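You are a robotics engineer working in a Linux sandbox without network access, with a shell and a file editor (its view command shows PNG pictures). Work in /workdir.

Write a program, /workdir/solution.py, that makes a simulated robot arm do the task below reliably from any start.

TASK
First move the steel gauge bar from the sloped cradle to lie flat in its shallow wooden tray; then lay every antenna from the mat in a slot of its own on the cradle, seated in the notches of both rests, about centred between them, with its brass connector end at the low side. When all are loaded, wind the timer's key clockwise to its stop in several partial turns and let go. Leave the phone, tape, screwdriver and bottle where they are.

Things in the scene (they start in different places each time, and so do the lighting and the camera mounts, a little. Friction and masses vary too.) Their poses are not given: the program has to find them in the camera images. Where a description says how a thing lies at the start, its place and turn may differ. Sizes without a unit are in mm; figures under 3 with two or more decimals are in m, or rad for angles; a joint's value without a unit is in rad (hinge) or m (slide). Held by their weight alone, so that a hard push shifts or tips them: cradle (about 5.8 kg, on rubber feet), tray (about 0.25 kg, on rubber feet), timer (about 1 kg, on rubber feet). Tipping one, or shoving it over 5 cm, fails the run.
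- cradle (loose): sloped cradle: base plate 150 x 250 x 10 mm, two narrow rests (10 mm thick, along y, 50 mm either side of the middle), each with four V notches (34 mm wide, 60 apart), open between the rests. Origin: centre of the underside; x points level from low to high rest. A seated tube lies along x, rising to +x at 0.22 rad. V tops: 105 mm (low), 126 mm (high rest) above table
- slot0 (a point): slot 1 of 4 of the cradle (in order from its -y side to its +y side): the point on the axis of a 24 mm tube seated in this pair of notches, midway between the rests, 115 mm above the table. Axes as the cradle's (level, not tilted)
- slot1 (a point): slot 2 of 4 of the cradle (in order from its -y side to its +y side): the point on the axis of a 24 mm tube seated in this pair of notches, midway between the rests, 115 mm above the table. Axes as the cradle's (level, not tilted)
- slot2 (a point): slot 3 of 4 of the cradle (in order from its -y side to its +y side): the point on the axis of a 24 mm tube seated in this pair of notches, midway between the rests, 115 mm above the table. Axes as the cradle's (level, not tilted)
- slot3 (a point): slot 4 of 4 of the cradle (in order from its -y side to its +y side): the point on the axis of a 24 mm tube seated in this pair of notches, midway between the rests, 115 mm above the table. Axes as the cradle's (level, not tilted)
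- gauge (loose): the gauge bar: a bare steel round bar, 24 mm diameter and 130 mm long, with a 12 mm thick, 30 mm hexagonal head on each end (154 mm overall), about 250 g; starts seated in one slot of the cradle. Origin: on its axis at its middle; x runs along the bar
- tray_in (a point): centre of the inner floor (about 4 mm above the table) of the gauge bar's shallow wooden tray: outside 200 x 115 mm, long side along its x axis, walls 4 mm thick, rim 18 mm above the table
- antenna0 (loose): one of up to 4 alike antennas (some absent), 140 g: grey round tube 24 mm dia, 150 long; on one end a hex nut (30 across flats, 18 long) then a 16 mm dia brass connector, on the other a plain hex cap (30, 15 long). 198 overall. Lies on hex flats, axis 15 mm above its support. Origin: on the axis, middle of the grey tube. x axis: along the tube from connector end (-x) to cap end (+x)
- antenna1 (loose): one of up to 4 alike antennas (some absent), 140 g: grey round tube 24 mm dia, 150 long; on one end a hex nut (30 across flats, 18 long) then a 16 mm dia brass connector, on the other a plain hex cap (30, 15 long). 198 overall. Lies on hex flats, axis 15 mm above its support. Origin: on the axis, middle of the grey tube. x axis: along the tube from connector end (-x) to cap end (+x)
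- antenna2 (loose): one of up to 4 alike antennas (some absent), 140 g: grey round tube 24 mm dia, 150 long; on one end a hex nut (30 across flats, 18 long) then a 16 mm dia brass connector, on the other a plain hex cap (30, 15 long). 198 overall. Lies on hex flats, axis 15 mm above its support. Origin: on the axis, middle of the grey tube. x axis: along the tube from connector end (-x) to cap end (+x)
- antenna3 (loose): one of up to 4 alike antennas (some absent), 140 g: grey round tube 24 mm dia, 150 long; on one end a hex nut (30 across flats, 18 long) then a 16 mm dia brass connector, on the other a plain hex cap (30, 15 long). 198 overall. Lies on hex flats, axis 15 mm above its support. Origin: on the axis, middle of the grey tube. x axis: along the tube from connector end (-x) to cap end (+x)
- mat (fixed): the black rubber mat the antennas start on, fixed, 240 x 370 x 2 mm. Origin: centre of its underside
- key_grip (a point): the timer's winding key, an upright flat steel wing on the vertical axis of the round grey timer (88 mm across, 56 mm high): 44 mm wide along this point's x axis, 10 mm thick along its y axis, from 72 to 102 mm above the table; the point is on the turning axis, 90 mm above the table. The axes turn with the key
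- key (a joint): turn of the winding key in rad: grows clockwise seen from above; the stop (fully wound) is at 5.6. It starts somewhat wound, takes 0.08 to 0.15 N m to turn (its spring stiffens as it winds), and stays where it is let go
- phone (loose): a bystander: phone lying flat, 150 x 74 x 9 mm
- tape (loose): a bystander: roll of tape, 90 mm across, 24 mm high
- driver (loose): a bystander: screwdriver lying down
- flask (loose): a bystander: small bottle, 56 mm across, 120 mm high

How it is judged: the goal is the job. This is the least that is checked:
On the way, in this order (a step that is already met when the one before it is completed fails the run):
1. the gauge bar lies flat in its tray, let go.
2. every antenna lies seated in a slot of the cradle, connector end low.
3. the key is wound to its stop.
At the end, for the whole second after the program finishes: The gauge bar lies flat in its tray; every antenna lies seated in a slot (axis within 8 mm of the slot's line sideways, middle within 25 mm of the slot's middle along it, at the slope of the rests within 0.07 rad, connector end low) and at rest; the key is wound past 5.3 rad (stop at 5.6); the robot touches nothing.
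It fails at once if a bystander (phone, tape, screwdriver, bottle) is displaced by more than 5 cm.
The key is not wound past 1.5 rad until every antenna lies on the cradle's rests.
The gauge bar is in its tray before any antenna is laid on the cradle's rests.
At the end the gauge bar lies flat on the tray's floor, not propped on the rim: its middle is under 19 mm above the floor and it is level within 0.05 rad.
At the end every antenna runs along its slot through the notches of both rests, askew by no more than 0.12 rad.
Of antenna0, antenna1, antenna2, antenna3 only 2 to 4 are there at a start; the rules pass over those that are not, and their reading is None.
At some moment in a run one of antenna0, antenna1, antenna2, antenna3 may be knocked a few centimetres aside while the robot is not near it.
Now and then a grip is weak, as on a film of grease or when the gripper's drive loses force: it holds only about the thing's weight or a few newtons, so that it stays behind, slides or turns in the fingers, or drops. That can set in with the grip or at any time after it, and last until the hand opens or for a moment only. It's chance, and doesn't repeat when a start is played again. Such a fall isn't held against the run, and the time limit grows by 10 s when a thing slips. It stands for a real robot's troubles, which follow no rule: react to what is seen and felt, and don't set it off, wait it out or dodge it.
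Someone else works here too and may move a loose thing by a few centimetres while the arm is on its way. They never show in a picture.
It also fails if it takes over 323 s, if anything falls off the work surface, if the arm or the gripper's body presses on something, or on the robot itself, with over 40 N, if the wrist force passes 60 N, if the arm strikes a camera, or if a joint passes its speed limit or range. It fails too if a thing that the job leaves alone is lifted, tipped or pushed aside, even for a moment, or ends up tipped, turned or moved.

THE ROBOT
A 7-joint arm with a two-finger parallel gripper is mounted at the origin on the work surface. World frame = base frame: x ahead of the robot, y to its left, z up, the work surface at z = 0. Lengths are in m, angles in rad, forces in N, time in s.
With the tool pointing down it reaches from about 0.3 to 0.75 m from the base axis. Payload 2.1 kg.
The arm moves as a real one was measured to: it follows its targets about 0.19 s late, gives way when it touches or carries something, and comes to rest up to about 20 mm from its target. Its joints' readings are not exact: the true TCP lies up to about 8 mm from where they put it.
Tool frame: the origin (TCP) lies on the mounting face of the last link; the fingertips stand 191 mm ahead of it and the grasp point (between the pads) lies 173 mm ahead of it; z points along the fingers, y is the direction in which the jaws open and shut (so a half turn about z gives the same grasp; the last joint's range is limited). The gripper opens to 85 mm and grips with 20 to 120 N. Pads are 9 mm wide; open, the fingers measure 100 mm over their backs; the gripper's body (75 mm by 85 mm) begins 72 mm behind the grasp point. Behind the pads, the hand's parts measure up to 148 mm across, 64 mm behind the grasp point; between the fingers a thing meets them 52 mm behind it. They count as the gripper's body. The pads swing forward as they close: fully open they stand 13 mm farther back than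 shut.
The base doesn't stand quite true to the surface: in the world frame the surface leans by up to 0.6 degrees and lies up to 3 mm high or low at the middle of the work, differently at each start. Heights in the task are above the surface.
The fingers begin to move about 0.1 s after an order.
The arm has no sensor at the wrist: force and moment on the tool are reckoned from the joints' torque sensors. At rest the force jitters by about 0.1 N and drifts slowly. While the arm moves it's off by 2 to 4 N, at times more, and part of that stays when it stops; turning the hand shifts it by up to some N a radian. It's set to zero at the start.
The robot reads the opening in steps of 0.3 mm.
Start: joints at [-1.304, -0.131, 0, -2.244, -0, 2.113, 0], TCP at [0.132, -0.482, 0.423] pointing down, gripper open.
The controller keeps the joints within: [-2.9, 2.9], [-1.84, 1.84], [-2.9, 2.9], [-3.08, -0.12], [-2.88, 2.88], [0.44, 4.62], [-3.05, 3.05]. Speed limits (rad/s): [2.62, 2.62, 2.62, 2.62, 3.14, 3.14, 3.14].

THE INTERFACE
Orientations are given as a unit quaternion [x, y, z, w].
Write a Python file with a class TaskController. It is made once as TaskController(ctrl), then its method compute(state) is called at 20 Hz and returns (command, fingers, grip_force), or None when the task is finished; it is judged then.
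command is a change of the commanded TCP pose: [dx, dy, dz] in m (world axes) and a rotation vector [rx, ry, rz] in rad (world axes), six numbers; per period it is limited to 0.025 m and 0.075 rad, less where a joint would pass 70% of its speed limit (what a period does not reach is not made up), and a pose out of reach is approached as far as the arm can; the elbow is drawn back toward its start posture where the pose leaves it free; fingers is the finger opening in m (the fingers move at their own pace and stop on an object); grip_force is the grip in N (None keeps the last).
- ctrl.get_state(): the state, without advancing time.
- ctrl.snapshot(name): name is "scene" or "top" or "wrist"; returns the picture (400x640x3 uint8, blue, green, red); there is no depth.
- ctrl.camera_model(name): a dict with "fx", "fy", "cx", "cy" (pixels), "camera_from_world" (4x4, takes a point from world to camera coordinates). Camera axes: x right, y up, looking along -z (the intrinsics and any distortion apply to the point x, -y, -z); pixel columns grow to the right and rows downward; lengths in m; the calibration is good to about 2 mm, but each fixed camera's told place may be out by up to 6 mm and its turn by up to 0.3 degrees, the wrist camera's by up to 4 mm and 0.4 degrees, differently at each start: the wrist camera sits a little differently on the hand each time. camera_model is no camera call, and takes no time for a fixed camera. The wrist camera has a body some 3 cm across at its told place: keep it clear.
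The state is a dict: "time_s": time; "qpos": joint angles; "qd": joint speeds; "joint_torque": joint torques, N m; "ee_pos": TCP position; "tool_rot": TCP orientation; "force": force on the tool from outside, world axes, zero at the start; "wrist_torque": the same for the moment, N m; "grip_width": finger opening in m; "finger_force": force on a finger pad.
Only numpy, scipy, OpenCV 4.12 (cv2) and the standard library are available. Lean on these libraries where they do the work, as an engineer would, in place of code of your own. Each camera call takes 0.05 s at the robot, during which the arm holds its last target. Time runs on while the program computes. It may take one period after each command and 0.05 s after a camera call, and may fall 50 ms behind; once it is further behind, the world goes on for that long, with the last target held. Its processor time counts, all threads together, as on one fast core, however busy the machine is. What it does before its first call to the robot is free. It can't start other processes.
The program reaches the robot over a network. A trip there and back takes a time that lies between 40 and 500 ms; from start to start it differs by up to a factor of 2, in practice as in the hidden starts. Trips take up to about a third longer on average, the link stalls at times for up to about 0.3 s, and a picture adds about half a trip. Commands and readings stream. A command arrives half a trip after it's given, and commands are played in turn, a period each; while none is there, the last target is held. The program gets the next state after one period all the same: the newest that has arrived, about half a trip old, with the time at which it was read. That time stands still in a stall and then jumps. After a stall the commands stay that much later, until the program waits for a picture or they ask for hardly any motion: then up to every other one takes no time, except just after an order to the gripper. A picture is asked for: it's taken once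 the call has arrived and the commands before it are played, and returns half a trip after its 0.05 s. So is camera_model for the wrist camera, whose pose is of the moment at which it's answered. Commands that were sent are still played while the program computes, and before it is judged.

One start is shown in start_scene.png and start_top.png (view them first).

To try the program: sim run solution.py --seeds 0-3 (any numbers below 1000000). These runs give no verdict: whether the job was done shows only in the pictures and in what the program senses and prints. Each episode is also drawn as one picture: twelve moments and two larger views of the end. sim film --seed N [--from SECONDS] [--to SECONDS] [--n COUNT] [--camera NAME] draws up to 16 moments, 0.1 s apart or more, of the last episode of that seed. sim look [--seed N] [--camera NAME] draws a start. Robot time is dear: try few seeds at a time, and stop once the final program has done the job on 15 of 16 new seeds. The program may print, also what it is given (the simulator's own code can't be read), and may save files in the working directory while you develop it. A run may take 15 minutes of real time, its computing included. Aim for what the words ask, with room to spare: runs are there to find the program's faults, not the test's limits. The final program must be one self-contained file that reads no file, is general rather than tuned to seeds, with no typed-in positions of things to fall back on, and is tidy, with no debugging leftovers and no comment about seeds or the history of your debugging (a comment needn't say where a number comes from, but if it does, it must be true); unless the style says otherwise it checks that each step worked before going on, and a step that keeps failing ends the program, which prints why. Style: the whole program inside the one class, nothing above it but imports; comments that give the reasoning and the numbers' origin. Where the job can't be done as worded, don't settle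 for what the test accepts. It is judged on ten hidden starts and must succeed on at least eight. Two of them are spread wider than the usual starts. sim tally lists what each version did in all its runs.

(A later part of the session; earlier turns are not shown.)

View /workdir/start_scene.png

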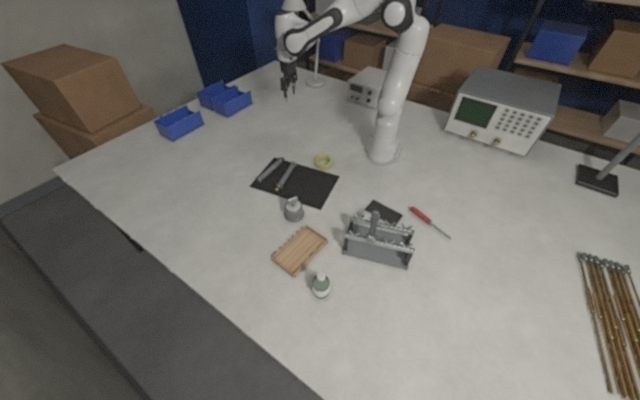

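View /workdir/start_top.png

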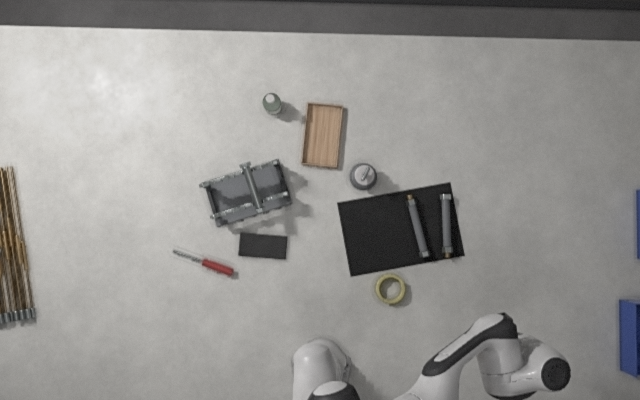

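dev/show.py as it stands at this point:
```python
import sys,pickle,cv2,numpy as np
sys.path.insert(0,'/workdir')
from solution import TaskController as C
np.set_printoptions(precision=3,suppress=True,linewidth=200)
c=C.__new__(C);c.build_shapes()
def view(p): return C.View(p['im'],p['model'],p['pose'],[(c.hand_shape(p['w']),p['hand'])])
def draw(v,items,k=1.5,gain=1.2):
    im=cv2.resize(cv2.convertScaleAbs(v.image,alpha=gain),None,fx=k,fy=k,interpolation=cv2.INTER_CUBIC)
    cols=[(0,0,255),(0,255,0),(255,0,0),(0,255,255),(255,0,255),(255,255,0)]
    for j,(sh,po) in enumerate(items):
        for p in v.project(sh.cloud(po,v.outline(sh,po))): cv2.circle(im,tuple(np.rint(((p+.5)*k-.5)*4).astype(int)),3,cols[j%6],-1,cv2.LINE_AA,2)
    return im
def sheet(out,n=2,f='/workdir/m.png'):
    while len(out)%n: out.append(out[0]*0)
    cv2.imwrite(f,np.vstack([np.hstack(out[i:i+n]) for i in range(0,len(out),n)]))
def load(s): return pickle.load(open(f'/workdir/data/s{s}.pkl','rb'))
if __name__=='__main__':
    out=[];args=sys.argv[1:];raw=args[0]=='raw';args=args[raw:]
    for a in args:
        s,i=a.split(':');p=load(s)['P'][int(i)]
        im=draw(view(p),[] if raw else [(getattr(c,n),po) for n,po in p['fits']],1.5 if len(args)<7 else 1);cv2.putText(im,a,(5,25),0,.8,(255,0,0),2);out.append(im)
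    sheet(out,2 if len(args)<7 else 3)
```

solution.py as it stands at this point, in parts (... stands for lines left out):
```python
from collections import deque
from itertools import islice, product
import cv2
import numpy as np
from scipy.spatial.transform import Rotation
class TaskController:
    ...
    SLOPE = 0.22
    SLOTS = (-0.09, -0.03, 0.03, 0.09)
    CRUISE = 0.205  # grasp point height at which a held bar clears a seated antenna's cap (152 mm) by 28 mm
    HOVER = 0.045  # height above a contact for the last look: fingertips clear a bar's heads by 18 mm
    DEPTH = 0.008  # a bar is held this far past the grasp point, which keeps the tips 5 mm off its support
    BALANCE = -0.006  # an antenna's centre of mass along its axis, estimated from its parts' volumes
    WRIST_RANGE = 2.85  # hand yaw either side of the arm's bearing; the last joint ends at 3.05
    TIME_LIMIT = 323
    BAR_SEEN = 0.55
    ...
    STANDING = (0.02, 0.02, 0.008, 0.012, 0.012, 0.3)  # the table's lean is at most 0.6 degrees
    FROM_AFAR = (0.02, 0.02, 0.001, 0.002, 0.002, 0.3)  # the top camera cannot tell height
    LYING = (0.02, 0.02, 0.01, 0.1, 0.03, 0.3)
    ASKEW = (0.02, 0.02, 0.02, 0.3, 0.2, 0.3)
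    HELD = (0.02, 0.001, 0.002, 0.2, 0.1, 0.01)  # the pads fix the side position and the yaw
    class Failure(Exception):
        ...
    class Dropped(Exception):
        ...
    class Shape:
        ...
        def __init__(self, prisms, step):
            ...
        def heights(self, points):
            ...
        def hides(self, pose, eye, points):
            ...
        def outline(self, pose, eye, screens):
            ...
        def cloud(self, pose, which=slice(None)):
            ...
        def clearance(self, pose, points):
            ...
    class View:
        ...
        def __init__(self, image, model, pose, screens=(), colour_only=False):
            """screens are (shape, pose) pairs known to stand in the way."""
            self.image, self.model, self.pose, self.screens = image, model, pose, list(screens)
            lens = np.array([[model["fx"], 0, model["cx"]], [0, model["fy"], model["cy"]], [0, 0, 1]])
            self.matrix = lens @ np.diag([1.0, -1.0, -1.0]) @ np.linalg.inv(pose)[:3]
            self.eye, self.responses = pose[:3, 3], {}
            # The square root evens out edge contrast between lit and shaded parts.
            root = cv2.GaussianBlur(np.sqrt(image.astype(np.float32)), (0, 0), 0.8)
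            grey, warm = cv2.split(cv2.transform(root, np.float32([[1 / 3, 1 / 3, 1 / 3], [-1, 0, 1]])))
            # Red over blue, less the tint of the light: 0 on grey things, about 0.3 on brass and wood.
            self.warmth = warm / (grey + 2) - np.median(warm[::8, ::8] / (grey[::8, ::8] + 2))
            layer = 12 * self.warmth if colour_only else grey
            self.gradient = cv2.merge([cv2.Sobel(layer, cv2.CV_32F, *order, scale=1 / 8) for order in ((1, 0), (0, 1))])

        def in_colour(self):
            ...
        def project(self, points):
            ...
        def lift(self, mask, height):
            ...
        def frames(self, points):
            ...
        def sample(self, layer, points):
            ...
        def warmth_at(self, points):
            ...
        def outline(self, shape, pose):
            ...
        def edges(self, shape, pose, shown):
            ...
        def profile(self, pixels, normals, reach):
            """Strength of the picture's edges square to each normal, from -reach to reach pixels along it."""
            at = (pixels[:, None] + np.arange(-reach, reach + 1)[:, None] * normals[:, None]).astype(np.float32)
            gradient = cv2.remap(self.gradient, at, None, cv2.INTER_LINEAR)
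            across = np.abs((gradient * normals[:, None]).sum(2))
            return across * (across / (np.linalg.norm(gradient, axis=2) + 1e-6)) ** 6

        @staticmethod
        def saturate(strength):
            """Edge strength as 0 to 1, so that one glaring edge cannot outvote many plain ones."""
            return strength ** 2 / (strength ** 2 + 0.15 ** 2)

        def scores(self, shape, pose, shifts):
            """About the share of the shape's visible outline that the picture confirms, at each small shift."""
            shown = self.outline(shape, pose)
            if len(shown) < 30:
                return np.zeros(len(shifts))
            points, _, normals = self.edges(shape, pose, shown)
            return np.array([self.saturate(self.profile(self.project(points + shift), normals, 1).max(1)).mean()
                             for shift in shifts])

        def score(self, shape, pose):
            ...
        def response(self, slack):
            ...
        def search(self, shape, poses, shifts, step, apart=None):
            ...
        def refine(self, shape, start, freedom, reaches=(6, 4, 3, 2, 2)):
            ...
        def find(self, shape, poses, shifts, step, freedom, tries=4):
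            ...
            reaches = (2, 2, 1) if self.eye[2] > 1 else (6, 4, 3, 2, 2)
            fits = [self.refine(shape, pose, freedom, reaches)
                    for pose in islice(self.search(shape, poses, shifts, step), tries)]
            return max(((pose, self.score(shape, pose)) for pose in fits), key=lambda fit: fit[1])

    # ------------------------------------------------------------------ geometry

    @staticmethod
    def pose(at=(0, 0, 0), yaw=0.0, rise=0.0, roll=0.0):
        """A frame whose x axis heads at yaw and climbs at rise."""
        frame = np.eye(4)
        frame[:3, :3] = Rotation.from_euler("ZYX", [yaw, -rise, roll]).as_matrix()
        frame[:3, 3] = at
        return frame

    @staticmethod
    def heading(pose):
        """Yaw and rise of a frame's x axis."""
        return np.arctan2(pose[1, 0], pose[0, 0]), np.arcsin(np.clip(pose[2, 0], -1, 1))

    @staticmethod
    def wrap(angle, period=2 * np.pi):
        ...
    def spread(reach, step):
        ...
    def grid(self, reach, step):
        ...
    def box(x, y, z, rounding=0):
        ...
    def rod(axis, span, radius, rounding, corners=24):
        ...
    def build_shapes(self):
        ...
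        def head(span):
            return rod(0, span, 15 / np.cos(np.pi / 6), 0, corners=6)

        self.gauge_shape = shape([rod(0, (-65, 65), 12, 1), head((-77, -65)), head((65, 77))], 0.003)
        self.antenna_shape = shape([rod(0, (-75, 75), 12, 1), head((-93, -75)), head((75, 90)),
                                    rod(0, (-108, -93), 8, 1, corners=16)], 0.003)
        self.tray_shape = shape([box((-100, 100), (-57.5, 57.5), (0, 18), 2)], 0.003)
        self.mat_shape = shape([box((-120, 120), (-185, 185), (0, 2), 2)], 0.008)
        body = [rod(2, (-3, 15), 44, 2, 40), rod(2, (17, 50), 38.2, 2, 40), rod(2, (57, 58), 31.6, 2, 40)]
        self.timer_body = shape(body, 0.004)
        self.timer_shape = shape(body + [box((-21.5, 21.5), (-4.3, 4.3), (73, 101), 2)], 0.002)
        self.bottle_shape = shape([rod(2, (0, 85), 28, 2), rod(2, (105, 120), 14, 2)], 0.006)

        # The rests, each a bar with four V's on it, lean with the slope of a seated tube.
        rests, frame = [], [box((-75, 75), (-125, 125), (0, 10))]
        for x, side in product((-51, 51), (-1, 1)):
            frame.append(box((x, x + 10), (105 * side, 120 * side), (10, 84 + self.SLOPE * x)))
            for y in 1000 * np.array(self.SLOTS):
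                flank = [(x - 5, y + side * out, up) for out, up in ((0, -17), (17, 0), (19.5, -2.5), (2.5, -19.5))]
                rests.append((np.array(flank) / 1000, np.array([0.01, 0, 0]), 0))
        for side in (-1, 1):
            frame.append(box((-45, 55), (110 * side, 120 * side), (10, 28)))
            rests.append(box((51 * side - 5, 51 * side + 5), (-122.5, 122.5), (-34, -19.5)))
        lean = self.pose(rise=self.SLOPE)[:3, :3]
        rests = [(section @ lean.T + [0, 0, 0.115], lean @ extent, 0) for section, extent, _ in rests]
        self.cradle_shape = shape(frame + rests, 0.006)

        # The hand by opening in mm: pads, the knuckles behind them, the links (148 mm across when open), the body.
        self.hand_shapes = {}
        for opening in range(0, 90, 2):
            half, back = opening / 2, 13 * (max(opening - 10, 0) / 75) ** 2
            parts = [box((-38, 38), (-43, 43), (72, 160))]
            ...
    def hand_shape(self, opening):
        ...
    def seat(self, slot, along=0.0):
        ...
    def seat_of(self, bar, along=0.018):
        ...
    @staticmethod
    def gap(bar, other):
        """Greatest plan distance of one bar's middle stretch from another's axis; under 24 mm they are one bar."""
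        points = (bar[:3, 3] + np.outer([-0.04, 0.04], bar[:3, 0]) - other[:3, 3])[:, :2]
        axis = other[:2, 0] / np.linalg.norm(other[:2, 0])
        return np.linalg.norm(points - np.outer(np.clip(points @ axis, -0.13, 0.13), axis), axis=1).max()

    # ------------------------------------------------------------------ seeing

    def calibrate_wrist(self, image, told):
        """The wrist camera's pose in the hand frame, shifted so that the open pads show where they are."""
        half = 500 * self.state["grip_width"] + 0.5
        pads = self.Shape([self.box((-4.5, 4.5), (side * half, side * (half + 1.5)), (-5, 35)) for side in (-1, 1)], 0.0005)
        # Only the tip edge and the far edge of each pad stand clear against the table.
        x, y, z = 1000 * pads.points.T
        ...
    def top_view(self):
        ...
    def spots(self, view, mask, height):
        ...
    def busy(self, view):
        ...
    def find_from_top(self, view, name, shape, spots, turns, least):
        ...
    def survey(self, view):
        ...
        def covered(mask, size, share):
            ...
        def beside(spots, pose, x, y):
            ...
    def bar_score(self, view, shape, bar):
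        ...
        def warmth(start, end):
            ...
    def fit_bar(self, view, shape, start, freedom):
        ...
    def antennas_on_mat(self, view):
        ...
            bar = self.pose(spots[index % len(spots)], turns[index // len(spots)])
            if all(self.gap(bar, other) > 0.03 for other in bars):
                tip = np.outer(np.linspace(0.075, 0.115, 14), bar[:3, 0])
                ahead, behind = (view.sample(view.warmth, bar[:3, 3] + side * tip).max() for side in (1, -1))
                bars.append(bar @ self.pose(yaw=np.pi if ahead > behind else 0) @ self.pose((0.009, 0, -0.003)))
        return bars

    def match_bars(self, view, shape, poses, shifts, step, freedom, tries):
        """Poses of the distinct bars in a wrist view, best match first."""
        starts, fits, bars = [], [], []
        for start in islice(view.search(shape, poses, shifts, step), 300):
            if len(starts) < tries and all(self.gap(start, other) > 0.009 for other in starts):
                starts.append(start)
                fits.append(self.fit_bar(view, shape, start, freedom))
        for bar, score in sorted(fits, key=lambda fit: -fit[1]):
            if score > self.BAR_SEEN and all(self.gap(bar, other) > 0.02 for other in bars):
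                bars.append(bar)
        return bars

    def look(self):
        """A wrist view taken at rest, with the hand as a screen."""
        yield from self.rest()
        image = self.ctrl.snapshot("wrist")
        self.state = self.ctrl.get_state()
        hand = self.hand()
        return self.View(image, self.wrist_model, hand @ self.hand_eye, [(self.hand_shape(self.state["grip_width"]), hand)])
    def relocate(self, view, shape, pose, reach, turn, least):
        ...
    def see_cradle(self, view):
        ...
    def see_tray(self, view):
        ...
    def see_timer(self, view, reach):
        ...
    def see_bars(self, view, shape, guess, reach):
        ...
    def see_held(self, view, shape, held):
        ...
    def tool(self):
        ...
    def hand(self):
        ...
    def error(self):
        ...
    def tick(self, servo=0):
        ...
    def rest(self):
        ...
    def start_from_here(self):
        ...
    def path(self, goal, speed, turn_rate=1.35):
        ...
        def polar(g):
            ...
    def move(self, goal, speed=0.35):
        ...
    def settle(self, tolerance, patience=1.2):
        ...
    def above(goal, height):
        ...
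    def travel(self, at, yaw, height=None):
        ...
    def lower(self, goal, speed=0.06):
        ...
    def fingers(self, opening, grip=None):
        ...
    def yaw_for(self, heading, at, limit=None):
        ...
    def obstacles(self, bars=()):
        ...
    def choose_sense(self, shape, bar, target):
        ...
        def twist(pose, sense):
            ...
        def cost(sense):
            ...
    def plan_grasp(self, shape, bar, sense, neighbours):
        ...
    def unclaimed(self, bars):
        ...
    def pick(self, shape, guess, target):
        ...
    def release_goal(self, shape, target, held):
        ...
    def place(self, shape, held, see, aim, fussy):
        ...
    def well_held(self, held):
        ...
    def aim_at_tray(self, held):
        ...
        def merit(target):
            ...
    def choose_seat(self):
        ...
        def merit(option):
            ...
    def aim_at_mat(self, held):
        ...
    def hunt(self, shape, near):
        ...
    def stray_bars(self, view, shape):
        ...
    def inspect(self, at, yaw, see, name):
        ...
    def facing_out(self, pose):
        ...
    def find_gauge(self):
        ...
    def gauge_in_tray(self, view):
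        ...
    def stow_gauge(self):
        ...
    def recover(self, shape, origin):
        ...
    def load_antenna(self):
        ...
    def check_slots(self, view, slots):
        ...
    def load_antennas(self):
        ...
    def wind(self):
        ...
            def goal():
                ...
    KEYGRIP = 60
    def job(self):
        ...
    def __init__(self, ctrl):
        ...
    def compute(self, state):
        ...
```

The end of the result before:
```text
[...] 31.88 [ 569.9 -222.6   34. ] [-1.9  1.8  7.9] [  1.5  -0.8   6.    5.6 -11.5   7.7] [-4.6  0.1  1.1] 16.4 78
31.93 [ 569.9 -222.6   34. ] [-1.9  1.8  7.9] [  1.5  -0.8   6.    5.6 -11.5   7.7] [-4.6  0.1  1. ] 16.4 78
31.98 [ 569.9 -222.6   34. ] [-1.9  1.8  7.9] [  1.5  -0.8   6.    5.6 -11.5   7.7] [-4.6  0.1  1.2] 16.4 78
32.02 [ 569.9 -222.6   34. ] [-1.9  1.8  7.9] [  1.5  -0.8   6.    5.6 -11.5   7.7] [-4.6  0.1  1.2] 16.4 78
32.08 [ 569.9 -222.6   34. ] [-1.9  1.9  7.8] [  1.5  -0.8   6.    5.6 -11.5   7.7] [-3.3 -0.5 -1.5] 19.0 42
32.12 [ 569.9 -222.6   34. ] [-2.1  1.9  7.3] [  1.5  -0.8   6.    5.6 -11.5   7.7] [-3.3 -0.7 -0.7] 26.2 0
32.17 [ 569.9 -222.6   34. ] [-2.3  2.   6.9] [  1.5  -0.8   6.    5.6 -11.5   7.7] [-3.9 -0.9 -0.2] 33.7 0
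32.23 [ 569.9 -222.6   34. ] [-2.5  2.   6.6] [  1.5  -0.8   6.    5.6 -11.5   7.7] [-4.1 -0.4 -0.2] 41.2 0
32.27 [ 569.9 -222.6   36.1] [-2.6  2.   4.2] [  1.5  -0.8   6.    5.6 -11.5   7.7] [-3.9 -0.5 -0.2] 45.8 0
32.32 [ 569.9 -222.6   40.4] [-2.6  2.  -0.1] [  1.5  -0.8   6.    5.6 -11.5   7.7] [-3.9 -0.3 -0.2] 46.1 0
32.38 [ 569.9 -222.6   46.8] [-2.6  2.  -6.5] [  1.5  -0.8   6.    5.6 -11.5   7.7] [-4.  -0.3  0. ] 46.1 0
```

```bash
cd /workdir; python3 - <<'E'
s=open('solution.py').read()
def rep(a,b,n=1):
    global s
    assert s.count(a)>=1,a
    s=s.replace(a,b)
def cut(a,b,new):
    global s
    i=s.index(a);j=s.index(b,i);s=s[:i]+new+s[j:]
rep("layer = 12 * self.warmth if colour_only else grey","layer = 25 * np.clip(self.warmth, 0, 0.08) if colour_only else grey")
rep("parts = [box((-38, 38), (-43, 43), (72, 160))]","parts = [box((-18, 38), (-43, 43), (72, 160))]")
cut("    def match_bars","    def look",'''    def match_bars(self, view, shape, poses, shifts, step, freedom, tries):
        """Poses of the distinct bars in a wrist view, best match first."""
        rough = [view.refine(shape, start, freedom, (6, 3, 2))
                 for start in islice(view.search(shape, poses, shifts, step, apart=1.4 * step), 10 * tries)]
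        starts, bars = [], []
        for start in sorted(rough, key=lambda bar: -view.score(shape, bar)):
            if len(starts) < tries and all(self.gap(start, other) > 0.006 for other in starts):
                starts.append(start)
        for bar, score in sorted((self.fit_bar(view, shape, start, freedom) for start in starts), key=lambda fit: -fit[1]):
            if score > self.BAR_SEEN and not any(self.overlap(bar, other) for other in bars):
                bars.append(bar)
        return bars

''')
rep('''    # ------------------------------------------------------------------ seeing
''','''    @staticmethod
    def overlap(bar, other):
        """Whether two matches claim the same stretch of picture, as opposed to lying apart or crossing."""
        along = np.linspace(-0.08, 0.08, 33)
        first, second = (pose[:2, 3] + np.outer(along, pose[:2, 0]) for pose in (bar, other))
        return np.mean(np.linalg.norm(first[:, None] - second, axis=2).min(1) < 0.02) > 0.3

    # ------------------------------------------------------------------ seeing
''')
open('solution.py','w').write(s)
E
cat > dev/t2.py <<'E'
import sys;sys.path.insert(0,'dev')
from show import *
import time
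from scipy.spatial.transform import Rotation
fmt=lambda p:'%s %s'%(np.round(p[:3,3]*1e3,1),np.round(Rotation.from_matrix(p[:3,:3]).as_euler('ZYX'),3))
P=load(0)['P'];out=[]
of=C.fit_bar
def fb(s,*a):
    r=of(s,*a);print('     ',fmt(r[0]),'%.2f'%r[1]);return r
C.fit_bar=fb
for i,sh,g,reach in[(1,'gauge',C.pose((.634,.191,.12),.016,.22),.1),(2,'gauge',C.pose((.634,.191,.12),.016,.22),.015),(3,'gauge',C.pose((.634,.191,.12),.016,.22),.015),(6,'gauge',C.pose((.708,-.09,.02),-.07),.015),(7,'antenna',C.pose((.58,-.216,.017),-.47),.1),(8,'antenna',C.pose((.573,-.23,.022),-.47),.015),(9,'antenna',C.pose((.446,-.47,.017),-.3),.1),(10,'antenna',C.pose((.44,-.48,.022),-.3),.015),(19,'antenna',C.pose((.479,-.215,.022),-.44),.1)]:
    v=view(P[i]);sh=getattr(c,sh+'_shape');t=time.time();print(i);b=c.see_bars(v,sh,g,reach);print(len(b),time.time()-t);it=[(sh,x) for x in b]
    if i==6:
        c.tray=C.pose((.704,-.094,0),-.07);c.see_tray(v);print('tray',fmt(c.tray));it.append((c.tray_shape,c.tray))
    if i<4:
        c.cradle=C.pose((.63,.22,0),0);c.see_cradle(v);print('seat',fmt(c.cradle@c.seat(1)),v.score(c.cradle_shape,c.cradle))
    if i in(1,8):
        hs=c.hand_shape(P[i]['w']);v.screens=[];it.append((hs,P[i]['hand']))
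    im=draw(v,it,1)
    if i in(1,8):
        yy,xx=np.mgrid[0:400:4,0:640:4];m=np.zeros((400,640),bool);m[::4,::4]=1;pts=v.lift(m,0);h=hs.hides(P[i]['hand'],v.eye,pts)
        im[yy.ravel()[h],xx.ravel()[h]]=(0,255,255)
    out.append(im)
sheet(out,3)
E
export OPENBLAS_NUM_THREADS=1; python3 dev/t2.py
```

View /workdir/m.png

```text
1
      [632.7 191.7 123. ] [ 0.021 -0.239  0.061] 0.74
      [653.5 284.2 122.7] [-0.021 -0.13  -0.041] 0.65
      [632.8 187.3 124.6] [ 0.093 -0.199  0.06 ] 0.62
      [632.8 195.7 123.8] [-0.045 -0.214 -0.018] 0.54
      [663.  132.3  78.3] [-0.02  -0.18  -0.226] 0.54
2 0.2861454486846924
seat [634.  190.6 119.5] [ 0.018 -0.221 -0.013] 0.6981220450552207
2
      [632.1 194.7 121.7] [ 0.022 -0.25  -0.026] 0.69
      [633.5 200.2 121.6] [-0.061 -0.229  0.006] 0.52
1 0.10764408111572266
seat [634.5 190.7 117.7] [ 0.034 -0.226 -0.002] 0.630801541271875
3
      [632.4 195.4 122.5] [ 0.024 -0.255 -0.05 ] 0.68
      [661.7 176.8 100.6] [-0.063 -0.313  0.067] 0.48
1 0.09687352180480957
seat [635.8 190.9 115.6] [ 0.034 -0.219 -0.002] 0.5474150525661227
6
      [707.3 -94.4  22.7] [-0.015 -0.031 -0.002] 0.60
      [708.  -97.6  20.1] [ 0.033 -0.053  0.02 ] 0.59
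1 0.10385751724243164
tray [704.7 -90.1   9.4] [-0.071  0.009 -0.003]
7
      [ 573.4 -230.8   25.4] [-0.481  0.012 -0.03 ] 1.00
      [ 574.4 -228.8   22.3] [-0.438 -0.007 -0.137] 0.84
      [ 577.5 -224.3   22.4] [2.548 0.    0.068] 0.47
      [ 540.3 -185.3   34.1] [-0.447  0.043 -0.053] 0.58
      [ 574.6 -229.9   20.1] [-0.536 -0.004 -0.219] 0.83
2 0.40747880935668945
8
      [ 575.2 -225.3   23.7] [-0.473  0.014 -0.041] 1.03
      [ 576.8 -221.9   21.2] [-0.432  0.001 -0.026] 0.72
1 0.14434552192687988
9
      [ 437.4 -480.5   25. ] [-0.291  0.027 -0.072] 1.04
      [ 438.8 -477.    20.3] [-0.346 -0.032 -0.059] 0.81
      [ 436.1 -488.7   20.1] [-0.177 -0.022  0.023] 0.49
      [ 426.5 -509.4   17.6] [-0.454  0.014  0.117] 0.44
      [ 444.3 -509.7   30.3] [2.8   0.012 0.108] 0.52
1 0.4182775020599365
10
      [ 441.2 -475.7   25.9] [-0.283 -0.004 -0.075] 1.00
      [ 441.8 -474.4   24. ] [-0.267  0.008 -0.014] 1.00
1 0.12321257591247559
19
      [ 475.4 -224.3   22.7] [-0.423 -0.012 -0.015] 0.89
      [ 462.1 -213.7   22.7] [-0.486 -0.027 -0.167] 0.61
      [ 473.6 -228.2   22.4] [-0.363 -0.018  0.043] 0.58
      [ 468.1 -239.9   35. ] [-0.53   0.028 -0.045] 0.63
      [ 471.8 -235.2   21.7] [-0.272 -0.021  0.068] 0.41
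1 0.44109535217285156
```

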